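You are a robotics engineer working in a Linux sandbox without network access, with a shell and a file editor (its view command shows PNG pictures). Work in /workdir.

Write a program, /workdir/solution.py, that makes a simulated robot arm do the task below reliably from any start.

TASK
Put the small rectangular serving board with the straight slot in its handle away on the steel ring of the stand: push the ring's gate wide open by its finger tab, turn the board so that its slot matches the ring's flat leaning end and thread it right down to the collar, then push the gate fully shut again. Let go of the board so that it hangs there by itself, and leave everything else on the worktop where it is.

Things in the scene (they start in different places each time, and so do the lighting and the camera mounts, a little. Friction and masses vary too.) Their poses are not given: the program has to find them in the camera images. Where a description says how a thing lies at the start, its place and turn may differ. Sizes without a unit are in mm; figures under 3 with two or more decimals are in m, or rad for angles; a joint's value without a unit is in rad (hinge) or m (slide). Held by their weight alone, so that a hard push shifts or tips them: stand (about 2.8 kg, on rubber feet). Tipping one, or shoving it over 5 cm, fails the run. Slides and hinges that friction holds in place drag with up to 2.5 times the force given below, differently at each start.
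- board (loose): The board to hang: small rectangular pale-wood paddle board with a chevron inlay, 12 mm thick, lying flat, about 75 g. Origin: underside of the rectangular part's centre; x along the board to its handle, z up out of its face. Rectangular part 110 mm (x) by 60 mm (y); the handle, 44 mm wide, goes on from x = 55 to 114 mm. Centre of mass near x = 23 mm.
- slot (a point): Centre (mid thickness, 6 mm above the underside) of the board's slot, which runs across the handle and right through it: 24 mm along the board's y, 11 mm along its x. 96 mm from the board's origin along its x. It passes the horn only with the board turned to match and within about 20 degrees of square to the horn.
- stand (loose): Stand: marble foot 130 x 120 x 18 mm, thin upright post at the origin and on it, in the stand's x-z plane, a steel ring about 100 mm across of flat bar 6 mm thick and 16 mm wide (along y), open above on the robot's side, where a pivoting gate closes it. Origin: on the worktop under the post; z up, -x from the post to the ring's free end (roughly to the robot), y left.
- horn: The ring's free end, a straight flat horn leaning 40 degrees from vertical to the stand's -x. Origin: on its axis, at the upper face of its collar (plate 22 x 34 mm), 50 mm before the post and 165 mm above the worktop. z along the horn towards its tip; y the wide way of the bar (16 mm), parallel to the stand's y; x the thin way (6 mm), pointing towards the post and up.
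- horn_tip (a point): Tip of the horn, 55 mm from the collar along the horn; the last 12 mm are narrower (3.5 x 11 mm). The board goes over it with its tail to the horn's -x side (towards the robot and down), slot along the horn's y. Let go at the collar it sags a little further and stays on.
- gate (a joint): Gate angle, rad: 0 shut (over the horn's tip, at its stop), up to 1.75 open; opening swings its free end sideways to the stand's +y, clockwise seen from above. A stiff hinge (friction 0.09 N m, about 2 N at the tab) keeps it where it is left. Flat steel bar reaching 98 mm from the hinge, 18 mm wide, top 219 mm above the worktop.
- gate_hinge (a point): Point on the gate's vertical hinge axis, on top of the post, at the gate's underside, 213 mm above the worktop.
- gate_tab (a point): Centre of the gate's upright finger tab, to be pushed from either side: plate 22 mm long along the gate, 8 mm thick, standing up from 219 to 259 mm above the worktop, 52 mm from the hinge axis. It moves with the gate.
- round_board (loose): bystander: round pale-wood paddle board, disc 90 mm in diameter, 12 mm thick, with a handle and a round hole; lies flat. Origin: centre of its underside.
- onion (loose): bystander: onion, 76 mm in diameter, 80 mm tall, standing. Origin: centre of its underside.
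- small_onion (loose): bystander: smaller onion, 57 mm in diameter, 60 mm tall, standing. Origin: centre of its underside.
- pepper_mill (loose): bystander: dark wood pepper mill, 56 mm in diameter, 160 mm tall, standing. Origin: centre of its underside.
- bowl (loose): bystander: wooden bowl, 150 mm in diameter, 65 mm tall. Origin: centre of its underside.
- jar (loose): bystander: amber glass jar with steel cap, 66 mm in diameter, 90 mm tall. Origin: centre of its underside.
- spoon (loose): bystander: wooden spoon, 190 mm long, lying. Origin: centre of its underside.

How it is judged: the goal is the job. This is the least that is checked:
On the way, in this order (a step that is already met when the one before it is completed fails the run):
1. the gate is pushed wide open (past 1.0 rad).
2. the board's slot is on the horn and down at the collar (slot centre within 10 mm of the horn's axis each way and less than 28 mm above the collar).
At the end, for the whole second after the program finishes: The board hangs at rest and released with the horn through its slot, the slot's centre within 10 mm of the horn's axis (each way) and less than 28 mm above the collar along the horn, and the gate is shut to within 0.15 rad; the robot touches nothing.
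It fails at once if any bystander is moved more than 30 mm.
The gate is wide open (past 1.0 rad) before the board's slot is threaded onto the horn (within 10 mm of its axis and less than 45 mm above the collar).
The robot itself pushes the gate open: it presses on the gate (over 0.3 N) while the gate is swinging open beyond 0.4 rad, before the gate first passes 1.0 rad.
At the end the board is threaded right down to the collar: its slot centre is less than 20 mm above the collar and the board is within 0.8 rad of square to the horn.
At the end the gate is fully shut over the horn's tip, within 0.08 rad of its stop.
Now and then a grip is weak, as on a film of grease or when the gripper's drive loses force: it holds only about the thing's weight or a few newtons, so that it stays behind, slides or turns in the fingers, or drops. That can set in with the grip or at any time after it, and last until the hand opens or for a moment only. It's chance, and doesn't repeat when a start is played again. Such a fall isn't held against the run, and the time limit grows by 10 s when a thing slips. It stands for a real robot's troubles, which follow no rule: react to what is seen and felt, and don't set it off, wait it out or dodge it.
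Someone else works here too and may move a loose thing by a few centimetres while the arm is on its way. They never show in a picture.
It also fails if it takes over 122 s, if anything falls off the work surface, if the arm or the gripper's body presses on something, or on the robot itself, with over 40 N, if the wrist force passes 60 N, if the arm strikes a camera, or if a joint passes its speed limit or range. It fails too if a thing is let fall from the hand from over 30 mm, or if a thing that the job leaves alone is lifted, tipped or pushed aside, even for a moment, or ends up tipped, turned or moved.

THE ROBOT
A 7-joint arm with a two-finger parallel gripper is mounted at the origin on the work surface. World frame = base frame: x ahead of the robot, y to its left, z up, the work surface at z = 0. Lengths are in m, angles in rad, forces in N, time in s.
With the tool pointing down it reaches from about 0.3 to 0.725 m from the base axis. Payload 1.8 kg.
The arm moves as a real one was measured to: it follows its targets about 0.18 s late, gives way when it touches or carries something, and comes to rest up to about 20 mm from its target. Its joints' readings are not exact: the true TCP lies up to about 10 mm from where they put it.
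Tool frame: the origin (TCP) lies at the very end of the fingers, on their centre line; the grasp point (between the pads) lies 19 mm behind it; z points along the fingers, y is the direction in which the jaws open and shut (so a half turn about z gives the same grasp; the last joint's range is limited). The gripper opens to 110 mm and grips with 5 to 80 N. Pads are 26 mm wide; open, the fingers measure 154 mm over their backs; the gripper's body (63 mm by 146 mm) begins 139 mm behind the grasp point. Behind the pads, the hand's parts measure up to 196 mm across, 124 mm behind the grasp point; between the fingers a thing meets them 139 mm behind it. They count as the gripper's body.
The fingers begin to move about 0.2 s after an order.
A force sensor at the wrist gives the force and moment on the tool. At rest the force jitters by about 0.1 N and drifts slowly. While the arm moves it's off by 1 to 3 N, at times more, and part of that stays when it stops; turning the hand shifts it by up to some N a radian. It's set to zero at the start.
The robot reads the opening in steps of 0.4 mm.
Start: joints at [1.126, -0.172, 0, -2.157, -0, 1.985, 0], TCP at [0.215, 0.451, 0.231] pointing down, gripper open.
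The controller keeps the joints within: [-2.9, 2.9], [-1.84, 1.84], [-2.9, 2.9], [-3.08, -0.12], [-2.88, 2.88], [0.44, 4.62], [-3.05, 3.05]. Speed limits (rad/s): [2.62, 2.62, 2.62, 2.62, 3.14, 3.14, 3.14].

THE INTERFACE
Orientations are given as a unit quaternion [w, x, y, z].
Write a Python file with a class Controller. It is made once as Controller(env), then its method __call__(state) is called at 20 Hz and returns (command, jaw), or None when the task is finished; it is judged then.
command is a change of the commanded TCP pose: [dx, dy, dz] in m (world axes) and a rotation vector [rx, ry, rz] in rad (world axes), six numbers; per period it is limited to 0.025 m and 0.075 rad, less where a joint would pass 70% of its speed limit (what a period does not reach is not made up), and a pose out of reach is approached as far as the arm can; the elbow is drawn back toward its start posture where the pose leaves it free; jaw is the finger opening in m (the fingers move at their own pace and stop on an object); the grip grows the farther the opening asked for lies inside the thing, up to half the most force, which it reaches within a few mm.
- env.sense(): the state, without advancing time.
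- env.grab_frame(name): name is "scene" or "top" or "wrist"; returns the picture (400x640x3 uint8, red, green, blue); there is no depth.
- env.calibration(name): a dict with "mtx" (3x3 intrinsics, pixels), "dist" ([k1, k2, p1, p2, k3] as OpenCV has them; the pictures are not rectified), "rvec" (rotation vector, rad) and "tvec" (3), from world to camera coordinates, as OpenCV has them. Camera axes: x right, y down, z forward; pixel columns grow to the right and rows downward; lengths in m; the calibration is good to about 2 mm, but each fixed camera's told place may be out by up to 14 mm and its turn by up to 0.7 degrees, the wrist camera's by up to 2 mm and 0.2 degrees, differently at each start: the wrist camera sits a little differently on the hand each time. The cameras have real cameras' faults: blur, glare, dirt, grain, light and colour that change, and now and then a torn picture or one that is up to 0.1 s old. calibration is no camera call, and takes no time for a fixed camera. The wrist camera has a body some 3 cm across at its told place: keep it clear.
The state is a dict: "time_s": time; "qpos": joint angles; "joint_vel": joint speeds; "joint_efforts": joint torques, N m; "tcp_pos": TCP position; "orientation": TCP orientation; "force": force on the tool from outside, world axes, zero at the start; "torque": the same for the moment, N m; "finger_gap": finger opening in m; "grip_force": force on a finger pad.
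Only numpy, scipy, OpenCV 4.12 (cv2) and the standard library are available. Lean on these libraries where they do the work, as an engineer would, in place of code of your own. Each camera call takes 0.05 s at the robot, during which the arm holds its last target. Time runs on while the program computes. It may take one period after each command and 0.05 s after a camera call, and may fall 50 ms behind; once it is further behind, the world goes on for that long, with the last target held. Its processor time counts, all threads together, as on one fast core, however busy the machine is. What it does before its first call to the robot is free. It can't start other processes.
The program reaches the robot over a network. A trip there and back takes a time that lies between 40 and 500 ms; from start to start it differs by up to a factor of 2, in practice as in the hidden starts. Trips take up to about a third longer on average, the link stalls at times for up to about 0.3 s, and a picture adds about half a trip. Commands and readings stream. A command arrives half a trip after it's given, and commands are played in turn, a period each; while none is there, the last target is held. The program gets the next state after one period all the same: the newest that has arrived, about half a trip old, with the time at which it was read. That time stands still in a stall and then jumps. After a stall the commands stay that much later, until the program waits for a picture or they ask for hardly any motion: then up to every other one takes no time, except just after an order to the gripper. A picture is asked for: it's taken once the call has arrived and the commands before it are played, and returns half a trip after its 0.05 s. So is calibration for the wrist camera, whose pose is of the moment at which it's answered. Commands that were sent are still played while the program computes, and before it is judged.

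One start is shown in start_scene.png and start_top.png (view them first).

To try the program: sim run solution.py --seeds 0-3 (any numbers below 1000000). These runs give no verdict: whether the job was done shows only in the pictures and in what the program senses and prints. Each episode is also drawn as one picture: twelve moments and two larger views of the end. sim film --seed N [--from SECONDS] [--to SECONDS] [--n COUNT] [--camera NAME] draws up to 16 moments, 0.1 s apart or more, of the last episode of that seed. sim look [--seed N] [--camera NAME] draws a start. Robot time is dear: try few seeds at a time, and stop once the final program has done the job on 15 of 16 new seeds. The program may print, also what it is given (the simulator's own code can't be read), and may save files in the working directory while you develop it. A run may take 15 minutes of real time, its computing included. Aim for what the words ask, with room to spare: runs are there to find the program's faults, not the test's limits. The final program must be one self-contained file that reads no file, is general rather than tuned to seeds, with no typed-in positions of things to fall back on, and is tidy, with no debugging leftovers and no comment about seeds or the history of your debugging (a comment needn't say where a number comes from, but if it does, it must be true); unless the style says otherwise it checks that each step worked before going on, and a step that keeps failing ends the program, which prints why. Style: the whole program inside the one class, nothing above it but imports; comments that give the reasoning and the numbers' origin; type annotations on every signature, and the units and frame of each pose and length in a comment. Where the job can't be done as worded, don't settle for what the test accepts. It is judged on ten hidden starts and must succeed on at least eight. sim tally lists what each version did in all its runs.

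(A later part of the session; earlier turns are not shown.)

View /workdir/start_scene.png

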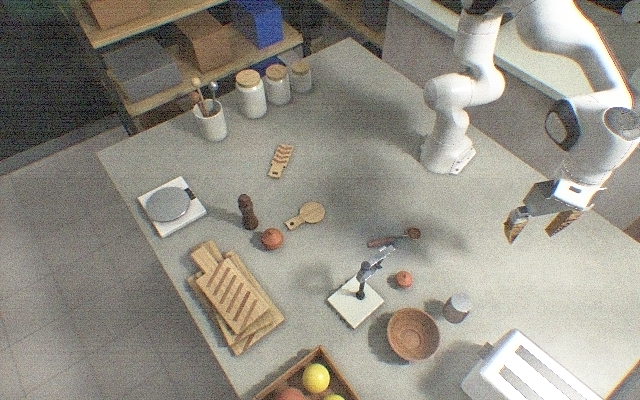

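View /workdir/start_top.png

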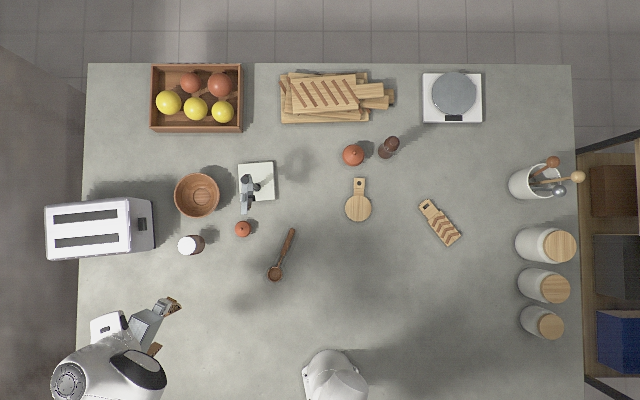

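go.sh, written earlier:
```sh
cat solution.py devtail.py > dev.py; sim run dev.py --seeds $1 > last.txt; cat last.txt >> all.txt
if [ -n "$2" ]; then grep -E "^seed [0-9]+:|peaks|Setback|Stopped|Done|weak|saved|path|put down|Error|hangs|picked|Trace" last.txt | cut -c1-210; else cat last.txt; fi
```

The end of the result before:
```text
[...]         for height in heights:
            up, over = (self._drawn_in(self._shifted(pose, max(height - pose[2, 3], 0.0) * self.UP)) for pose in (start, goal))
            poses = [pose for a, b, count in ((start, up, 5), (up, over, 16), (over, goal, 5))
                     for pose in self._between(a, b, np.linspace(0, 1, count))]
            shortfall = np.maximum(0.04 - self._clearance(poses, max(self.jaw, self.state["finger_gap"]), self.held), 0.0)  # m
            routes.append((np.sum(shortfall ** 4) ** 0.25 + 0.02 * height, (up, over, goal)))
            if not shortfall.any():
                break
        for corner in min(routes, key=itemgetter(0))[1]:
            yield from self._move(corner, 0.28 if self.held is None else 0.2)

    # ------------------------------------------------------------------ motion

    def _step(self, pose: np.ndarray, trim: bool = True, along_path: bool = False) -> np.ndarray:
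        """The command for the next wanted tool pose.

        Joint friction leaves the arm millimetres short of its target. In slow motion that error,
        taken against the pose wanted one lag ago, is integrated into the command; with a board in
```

```bash
cd /workdir && wc -l solution.py && sed -n 1,420p solution.py
```

```bash
cd /workdir && sed -n 421,800p solution.py
```

```bash
cd /workdir && sed -n '801,$p' solution.py; cat ed.py go.sh
```

```text
1188 solution.py
from collections import deque
from collections.abc import Generator, Sequence
from itertools import product
from operator import attrgetter, itemgetter
from types import SimpleNamespace
from typing import Any

import cv2
import numpy as np
from scipy.spatial.transform import Rotation


class Controller:
    """Opens the stand's gate, hangs the slotted board on the horn and shuts the gate.

    The top camera gives a rough layout. Everything exact is measured by fitting edge models
    to wrist pictures taken close to where the hand will act, so that the errors of the joint
    readings and of the camera mount largely cancel.

    Units are m, rad, N and s throughout. A pose is a 4x4 matrix that maps a thing's own frame
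    (as the task defines it) into the world frame, unless a comment names another frame.
    "World" is the frame of the joint readings. The job is a generator of one command a period.
    """

    Steps = Generator[np.ndarray, None, Any]
    Numbers = Sequence[float] | np.ndarray

    class Setback(Exception):
        """A step with the board went wrong in a way that a fresh grasp can mend."""

    PERIOD = 0.05  # s
    UP = np.array([0.0, 0.0, 1.0])
    SLOT = np.array([0.096, 0.0, 0.006])  # m, slot centre in the board frame
    # Jaw openings relative to the width grasped, in m. Open: 9 mm spare a side, which takes little room.
    # Shut: far enough inside for the full grip. The fingers flex by up to 5 mm on a full grasp; by
    # more than SHALLOW when only their tips still hold, and by more than EMPTY when nothing is there.
    OPEN, SHALLOW, EMPTY, SHUT = 0.018, -0.007, -0.020, -0.030
    TAB_GAP = 0.050  # m, jaws astride the 8 mm tab, wide enough to see the gate between them
    GATE_WIDE = 1.5  # rad, well past 1.0 and short of the stop at 1.75
    # Slot positions before threading: m, horn frame. The descent starts 40 mm before the board meets
    # the tip, as the arm strays for up to 30 mm while the friction in its joints changes sides.
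    FAR_LOOK, RUN_IN = np.array([0.015, 0.0, 0.125]), np.array([0.0, 0.0, 0.101])
    # Least share of a model's visible edges that a picture must confirm. True fits score 0.5 to 0.9 and
    # empty worktop under 0.3. The board's bare outline is less distinctive and has to score more.
    SEEN, OUTLINE_SEEN = 0.40, 0.58

    def __init__(self, env: Any) -> None:
        cv2.setNumThreads(1)
        # Horn pose in the stand frame: collar 50 mm before the post, 165 mm up, leaning 40 degrees.
        self.horn = self._pose([-0.050, 0.0, 0.165], pitch=-np.radians(40))
        self.stand_model = self._make_stand()
        # A board that has been dropped may lie with its inlay down.
        self.board_models = [self._make_board(True), self._make_board(False)]
        self.face = self.board_models[0]
        self.mill_shape = np.array([[0.028 * np.cos(turn), 0.028 * np.sin(turn), z]  # m, mill frame
                                    for turn, z in product(np.arange(10) * np.pi / 5, np.arange(1, 9) * 0.02)])

        self.env = env
        self.state = env.sense()
        self.home = self._tool()  # tool pose at the start, out of the top camera's view of the things
        times = []  # s
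        for _ in range(4):
            self.wrist = env.calibration("wrist")
            times.append(env.sense()["time_s"])
        self.mount = np.linalg.inv(self.home) @ self._camera_pose(self.wrist)  # camera pose, tool frame
        # Each such call takes one network trip. A command shows in the readings a trip plus 0.2 s later.
        trip = np.clip(np.median(np.diff(times)), 0.04, 0.5)  # s
        self.lag = round((trip + 0.2) / self.PERIOD)  # periods
        self.trail = deque([self.home] * 24, maxlen=24)  # the latest wanted tool poses, newest last
        self.trims = deque([np.zeros(6)], maxlen=self.lag)  # corrections that the readings do not show yet
        self.forces = deque([np.zeros(3)], maxlen=6)  # N, world axes
        self.jaw = self.TAB_GAP  # m

        self.stand = np.eye(4)  # stand pose
        self.gate = 0.0  # rad
        self.board = np.eye(4)  # board pose, as last seen
        self.board_near = False  # whether that was from close by, with the things round it
        self.width = 0.060  # m, of the part of the board to be grasped
        self.held = None  # board pose in the tool frame while it is gripped
        self.mills = np.zeros((0, 2))  # m, world x and y of what may be the pepper mill
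        self.clutter = np.zeros((0, 3))  # m, world points on the other things on the worktop
        self.job = self._job()

    def __call__(self, state: dict) -> tuple[np.ndarray, float] | None:
        self.state = state
        self.forces.append(np.asarray(state["force"]))
        try:
            return next(self.job), self.jaw
        except StopIteration:
            print("Done: the board hangs at the collar and the gate is shut.")
        except RuntimeError as reason:
            print(f"Stopped: {reason}.")
        return None

    # ------------------------------------------------------------------ the job

    def _job(self) -> Steps:
        self._survey()
        surveyed = self._apply(self.stand, self.stand_model.pivot)
        yield from self._swing_gate(self.GATE_WIDE, 0.25)
        # What the top camera was out by at the stand (m, world) holds roughly for the other things too.
        error = np.clip(self._apply(self.stand, self.stand_model.pivot) - surveyed, -0.025, 0.025) * [1, 1, 0]
        self.board, self.mills, self.clutter = self._shifted(self.board, error), self.mills + error[:2], self.clutter + error
        yield from self._hang_board()
        for _ in range(3):
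            yield from self._swing_gate(0.0, 0.025)
            # From over the tab the hanging board is edge-on, so the last look is from in front (m, stand frame).
            yield from self._move(self.stand @ self._pose([-0.16, 0.0, 0.285], np.pi, np.pi + 0.15))
            yield from self._settle(0.02)
            self._see_stand(0.015)
            if self.gate < 0.04:
                break
        else:
            raise RuntimeError(f"the gate is still {self.gate:.2f} rad open")
        if not any(self._hangs(self._wrist_view()) for _ in range(2)):
            raise RuntimeError("the board is not seen at the collar after the gate was shut")

    def _survey(self) -> None:
        """Finds the stand, the board and the things in the way with the top camera."""
        for _ in range(4):
            view = self._top_view()
            # The stand faces the robot roughly; the board may lie any way round.
            stand = self._spot(view, self.stand_model, np.arange(-10, 11) * 0.07)
            board = self._spot_board(view)
            if stand.score > self.SEEN and board is not None:
                self.stand, self.gate, self.board = stand.pose, max(stand.gate, 0.0), board
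                self.mills = self._spot_mills(view)
                self.clutter = self._spot_clutter(view, (0.45, 0.0), 0.5)
                return
        raise RuntimeError("the top camera does not show both the stand and the board")

    def _swing_gate(self, angle: float, tolerance: float) -> Steps:
        """Puts the fingers astride the tab and pushes the gate to the angle, until it is seen there."""
        self.jaw = self.TAB_GAP
        # TCP heights in m above the worktop. The tab spans 219 to 259 mm; a low push tilts the stand least.
        above, astride = 0.285, 0.232
        for _ in range(4):
            yield from self._travel(self._at_tab(self.gate, above))
            yield from self._settle(0.01)
            self._see_stand(0.06)
            # A look from far off the tab is not exact enough, and is repeated from over it.
            if np.linalg.norm((self._at_tab(self.gate, above) - self._tool())[:3, 3]) < 0.03:
                yield from self._move(self._at_tab(self.gate, above - 0.012))
                yield from self._settle(0.005)
                if not (yield from self._feel(-self.UP, above - 0.012 - astride, 0.04, 4.0)):
                    break
        else:
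            raise RuntimeError("the fingers do not get down beside the gate's tab")

        # The first push stops 0.08 rad early. The rest is measured with the pad still on the tab and pushed
        # untrimmed, 0.03 rad further than needed. The arm is soft, so that adds only a newton or two at
        # the stop, while some 8 N would turn the whole stand.
        side = np.sign(angle - self.gate)
        touch = side * (self.TAB_GAP / 2 - 0.004)  # m, hand offset that lays one pad on the tab
        # Turned a little ahead of the gate, the pad meets the tab's outer edge, where the leverage is best.
        yield from self._move(self._at_tab(self.gate, astride, touch * 0.85) @ self._pose(yaw=0.08 * side), 0.05)
        sweep = angle - 0.08 * side - self.gate  # rad
        for push in range(4):
            yield from self._sweep(sweep, push == 0)
            # The gate is looked for round the angle at which the tab would lie against the pad.
            pad = self._apply(np.linalg.inv(self.stand) @ self._tool(), [0.0, touch, 0.0])  # m, stand frame
            self.gate = np.clip(np.arctan2(pad[1], -pad[0]), 0.0, 1.75)
            self._see_stand(0.012)
            if side * (angle - self.gate) < tolerance:
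                yield from self._move(self._shifted(self.trail[-1], (0.75 * touch + 0.008 * side) * self._tool()[:3, 1] * [1, 1, 0]), 0.06)
                yield from self._move(self._shifted(self.trail[-1], (above - astride) * self.UP))
                return
            sweep = np.clip(angle - self.gate + 0.03 * side, -0.4, 0.4)
        raise RuntimeError(f"the gate stays at {self.gate:.2f} rad and does not go to {angle:.2f} rad")

    def _sweep(self, angle: float, trim: bool) -> Steps:
        """Swings the hand about the gate's hinge by the angle (rad, positive opens), stopping at 6.5 N."""
        hinge = self._level(self.stand @ self._pose([0.0, 0.0, 0.213]))
        start = np.linalg.inv(hinge) @ self._leant(self.trail[-1], -1)  # tool pose, hinge frame
        shares = np.r_[self._ease(round((0.6 + 2.0 * abs(angle)) / self.PERIOD)), np.ones(6 * trim)]
        lead = np.zeros(3)  # m, world: the trim that makes up for the drag, which turns with the gate
        for share, change in zip(shares, np.diff(shares, prepend=0.0)):
            # The grip force reading is half of what presses on a single pad.
            if 2 * self.state["grip_force"] > 6.5:
                break
            command = self._step(self._leant(hinge @ self._pose(yaw=-share * angle) @ start, 1), trim, along_path=True)
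            turn = np.cross(-change * angle * self.UP, lead)
            lead += turn + self.trims[-1][:3]
            yield command + np.r_[turn, 0.0, 0.0, 0.0]
        yield from self._wait(0.45)

    def _at_tab(self, angle: float, height: float, offset: float = 0.0) -> np.ndarray:
        """Tool pose over the tab of a gate at the angle, camera towards the hinge.

        height: m, stand z. offset: m across the gate, positive the way it opens.
        The 26 mm pads sit 55 mm from the hinge, so that they cover the tab's outer edge.
        """
        return self._leant(self.stand @ self._pose(yaw=-angle) @ self._pose([-0.055, offset, height], np.pi, np.pi), 1)

    def _leant(self, tool: np.ndarray, sign: int) -> np.ndarray:
        """The tool pose with the hand leant towards the base (sign 1), or with that undone (-1).

        With the stand over 0.63 m away an upright hand at the tab would pull the elbow nearly
        straight, where the arm follows badly. Each 0.1 rad of lean brings the wrist 35 mm in.
        """
        x, y = self.stand[:2, 3]
        lean = np.clip(2.5 * (np.hypot(x, y) - 0.63), 0.0, 0.3)  # rad
        leant = tool.copy()
        leant[:3, :3] = Rotation.from_rotvec(sign * lean * np.array([y, -x, 0.0]) / np.hypot(x, y)).as_matrix() @ tool[:3, :3]
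        return leant

    def _hang_board(self) -> Steps:
        for _ in range(7):
            try:
                if (yield from self._pick_up()):
                    yield from self._thread()
                    yield from self._let_go()
                    if self._hangs(self._wrist_view()):
                        return
                    raise self.Setback("the board is not seen hanging at the collar")
                yield from self._put_down()
            except self.Setback as reason:
                print(f"Setback at {self.state['time_s']:.0f} s: {reason}.")
                if (yield from self._recover()):
                    return
        raise RuntimeError("the board could not be hung in seven grasps")

    def _pick_up(self) -> Steps:
        """Grasps the board and lifts it. Returns whether this grasp serves for threading."""
        if self._on_horn(self.board):
            self.width = 0.060
            self.jaw = self.width + self.OPEN
            # A board that jammed high on the horn is taken again where it hangs, hand upright.
            grasp = self._grasp(np.arcsin(self.board[2, 0]) - 0.15, 0.025)
            tool = self.board @ self._pose([0.0, 0.0, -0.006]) @ grasp
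            yield from self._move(tool @ self._pose([0.0, 0.0, -0.04]))
            yield from self._move(tool, 0.05)
            yield from self._settle(0.002)
            yield from self._grip()
            return True

        # TCP heights in m above the grasp: one that clears the pepper mill, and one for a close look.
        high, low = 0.19, 0.035
        height = low if self.board_near else high
        grasp, serves = self._choose_grasp()
        for _ in range(6):
            self.width = self._width(grasp)
            self.jaw = self.width + self.OPEN
            yield from self._travel(self._drawn_in(self._shifted(self.board @ grasp, height * self.UP)))
            yield from self._settle(0.005 if height == low else 0.015)
            before = self.board
            view = self._see_lying_board()
            shift = self.board[:3, 3] - before[:3, 3]  # m, world
            if height == low and np.linalg.norm(shift) < 0.015:
                break
            if height == high:
                self._update_obstacles(view)
                self.board_near = True
            grasp, serves = self._choose_grasp()
            height = low
        else:
            raise self.Setback("the board does not stay in one place")

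        # The board is only 12 mm thick, so the depth of the grasp is set by touching the worktop.
        tool = self.board @ grasp
        yield from self._move(self._shifted(tool, 0.03 * self.UP))
        yield from self._feel(-self.UP, 0.05, 0.02, 2.0, stray=0.003)
        if self._tool()[2, 3] > tool[2, 3] + 0.007:
            raise self.Setback("a finger landed on something")
        yield from self._grip()
        gripped = self.held
        yield from self._rise(0.035, 0.08)
        self._see_held_board()
        turned = np.linalg.norm(self._difference(self.held, gripped)[3:])  # rad
        if turned > 0.17 or self.state["finger_gap"] < self.width + self.SHALLOW:
            # Such a grip is not to be trusted over the other things, so the board goes straight back.
            yield from self._feel(-self.UP, 0.05, 0.025, 2.5)
            self.held = None
            raise self.Setback("the board has turned or slid in the fingers")
        return serves

    def _grip(self) -> Steps:
        """Closes the jaws on the board; a grip that feels weak is opened and taken again."""
        for _ in range(3):
            yield from self._set_jaw(self.width + self.SHUT)
            # The full grip is 40 N.
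            if self.state["grip_force"] > 20.0 or self.state["finger_gap"] < self.width + self.EMPTY:
                break
            print(f"The grip is weak at {self.state['time_s']:.0f} s.")
            yield from self._set_jaw(self.width + self.OPEN)
        self.held = np.linalg.inv(self._tool()) @ self.board
        if not self._gripping():
            raise self.Setback("the jaws did not close on the board")

    def _set_jaw(self, gap: float) -> Steps:
        """Orders an opening (m) and waits until the fingers have stopped."""
        self.jaw = gap
        gaps = []  # m
        while len(gaps) < 50 and (len(gaps) < self.lag + 9 or np.ptp(gaps[-5:]) > 0.0005):
            gaps.append(self.state["finger_gap"])
            yield np.zeros(6)

    def _gripping(self) -> bool:
        """Whether the fingers are stopped at about the width grasped."""
        return self.held is not None and self.EMPTY < self.state["finger_gap"] - self.width < 0.01

    def _put_down(self) -> Steps:
        """Lays the board on the nearest free place from which it can be grasped for threading."""
        here = self._tool() @ self.held
        radius, bearing = np.hypot(*here[:2, 3]), np.arctan2(here[1, 3], here[0, 3])
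        places = [self._pose([r * np.cos(bearing + b), r * np.sin(bearing + b), 0.0], self._yaw(here) + turn)
                  for r, b, turn in product((radius, 0.56, 0.50, 0.44), (0.0, -0.15, 0.15, -0.3, 0.3, -0.5, -0.7),
                                            np.arange(-5, 6) * 0.45)]
        costs = [np.linalg.norm(self._difference(place, here) * np.repeat([1.0, 0.08], 3)) for place in places]
        low = np.vstack([self.clutter, self._stand_points() * [1, 1, 0]])
        # Room in m that the board, the fingers beside it and the hand need at the new place.
        for room, index in product((0.035, 0.02), np.argsort(costs)):
            place = places[index]
            tool = place @ np.linalg.inv(self.held)
            if (self._reachable(tool, 0.1)
                    and self._distance(low, place, [((-0.055, -0.035, -0.1), (0.114, 0.035, 0.1))]) > room
                    and self._clearance([self._shifted(tool, z * self.UP) for z in (0.0, 0.06, 0.12, 0.2)],
                                        self.width + self.OPEN, self.held).min() > room
                    and self._best_grasp(place, True, 0.035, 0.15) is not None):
                break
        else:
            raise RuntimeError("there is no free place to lay the board down for a new grasp")
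        yield from self._travel(self._shifted(tool, 0.025 * self.UP))
        yield from self._settle(0.004)
        if not (yield from self._feel(-self.UP, 0.045, 0.02, 2.5)):
            raise RuntimeError("the worktop is not felt under the board")
        self.board = self._level(self._tool() @ self.held)
        yield from self._let_go()

    def _let_go(self) -> Steps:
        self.held = None
        for _ in range(3):
            yield from self._set_jaw(self.width + self.OPEN)
            if self.state["finger_gap"] > self.jaw - 0.003:
                break
        else:
            raise RuntimeError("the jaws do not open")
        yield from self._rise(0.06, 0.12)

    def _thread(self) -> Steps:
        """Brings the slot over the horn and feels its way down to the collar.

        Slot positions are in m in the horn frame. The horn ends at z = 55 mm and steps at 43 mm.
        """
        if not self._on_horn(self._tool() @ self.held):
            # The first look is from far enough to be safe if the stand has been moved.
            yield from self._travel(self._slot_at(self.FAR_LOOK))
            yield from self._settle(0.015)
            self._see_stand(0.06)
            yield from self._move(self._slot_at(self.RUN_IN), 0.05)
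            yield from self._settle(0.003)
            self._see_stand(0.015)
        # If the tip is missed, the next try is offset by about half of the slot's play.
        for x, y in ((0, 0), (0, 0), (0.002, 0), (-0.002, 0), (0, 0.003), (0, -0.003)):
            if not self._threadable(self.held):
                raise self.Setback("the board has turned too far in the fingers")
            height = self._slot_on_horn(self._tool() @ self.held)[2]
            yield from self._move(self._slot_at([x, y, height]), 0.05)
            axis = (self.stand @ self.horn)[:3, 2]
            yield from self._feel(-axis, height + 0.012, 0.02, 2.0, give=0.002, stray=0.0012)
            yield from self._wait(0.2)
            self._see_stand(0.006)
            height = self._slot_on_horn(self.board)[2]
            if self._on_horn(self.board) and height < 0.015:
                return
            back = 0.01 if self._on_horn(self.board) else max(self.RUN_IN[2] - height, 0.01)  # m
            yield from self._move(self._shifted(self.trail[-1], back * axis), 0.05)
            yield from self._settle(0.004)
            self._see_stand(0.006)
        raise self.Setback("the slot does not go down the horn")

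    def _slot_at(self, position: Numbers, held: np.ndarray | None = None) -> np.ndarray:
        """Tool pose that holds the board square to the horn, slot at the position (m, horn frame)."""
        held = self.held if held is None else held
        return self.stand @ self.horn @ self._pose(position - self.SLOT) @ np.linalg.inv(held)

    def _slot_on_horn(self, board: np.ndarray) -> np.ndarray:
        """Slot centre of a board at this pose: m, horn frame."""
        return self._apply(np.linalg.inv(self.stand @ self.horn) @ board, self.SLOT)

    def _on_horn(self, board: np.ndarray) -> bool:
        x, y, z = self._slot_on_horn(board)
        return abs(x) < 0.008 and abs(y) < 0.008 and -0.005 < z < 0.045

    def _recover(self) -> Steps:
        """Gets the hand empty and finds the board. Returns whether it hangs at the collar."""
        if self._gripping():
            x, y, z = self._slot_on_horn(self._tool() @ self.held)
            if np.hypot(x, y) < 0.04 and z < 0.08:
                axis = (self.stand @ self.horn)[:3, 2]
                yield from self._feel(axis, 0.08 - z, 0.04, 8.0, 0.002)
            try:
                yield from self._put_down()
                return False
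            except self.Setback as reason:
                print(f"Setback while laying the board down: {reason}.")
        yield from self._let_go()
        view, before = self._wrist_view(), self.board
        if np.linalg.norm((self._tool() - self.stand @ self.horn)[:3, 3]) < 0.25 and self._hangs(view):
            return True
        if self._on_horn(self.board):
            return False
        board = self._spot_board(view, self._tool()[:2, 3], 0.2)
        self.board_near = board is not None and np.linalg.norm(board[:3, 3] - before[:3, 3]) < 0.06
        if board is not None:
            self.board = board
            return False
        # Look round from above with the wrist camera, then clear the view of the top camera.
        x, y, _ = self.trail[-1][:3, 3]
        bearing, radius = np.arctan2(y, x), np.clip(np.hypot(x, y) - 0.08, 0.33, 0.55)
        overview = self._pose([radius * np.cos(bearing), radius * np.sin(bearing), 0.28], bearing + np.pi, np.pi)
        for pose, look in ((overview, self._wrist_view), (self.home, self._top_view), (self.home, self._top_view)):
            yield from self._travel(pose)
            yield from self._settle(0.02)
            board = self._spot_board(look())
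            if board is not None:
                self.board = board
                return False
        raise RuntimeError("the board is lost from sight")
```

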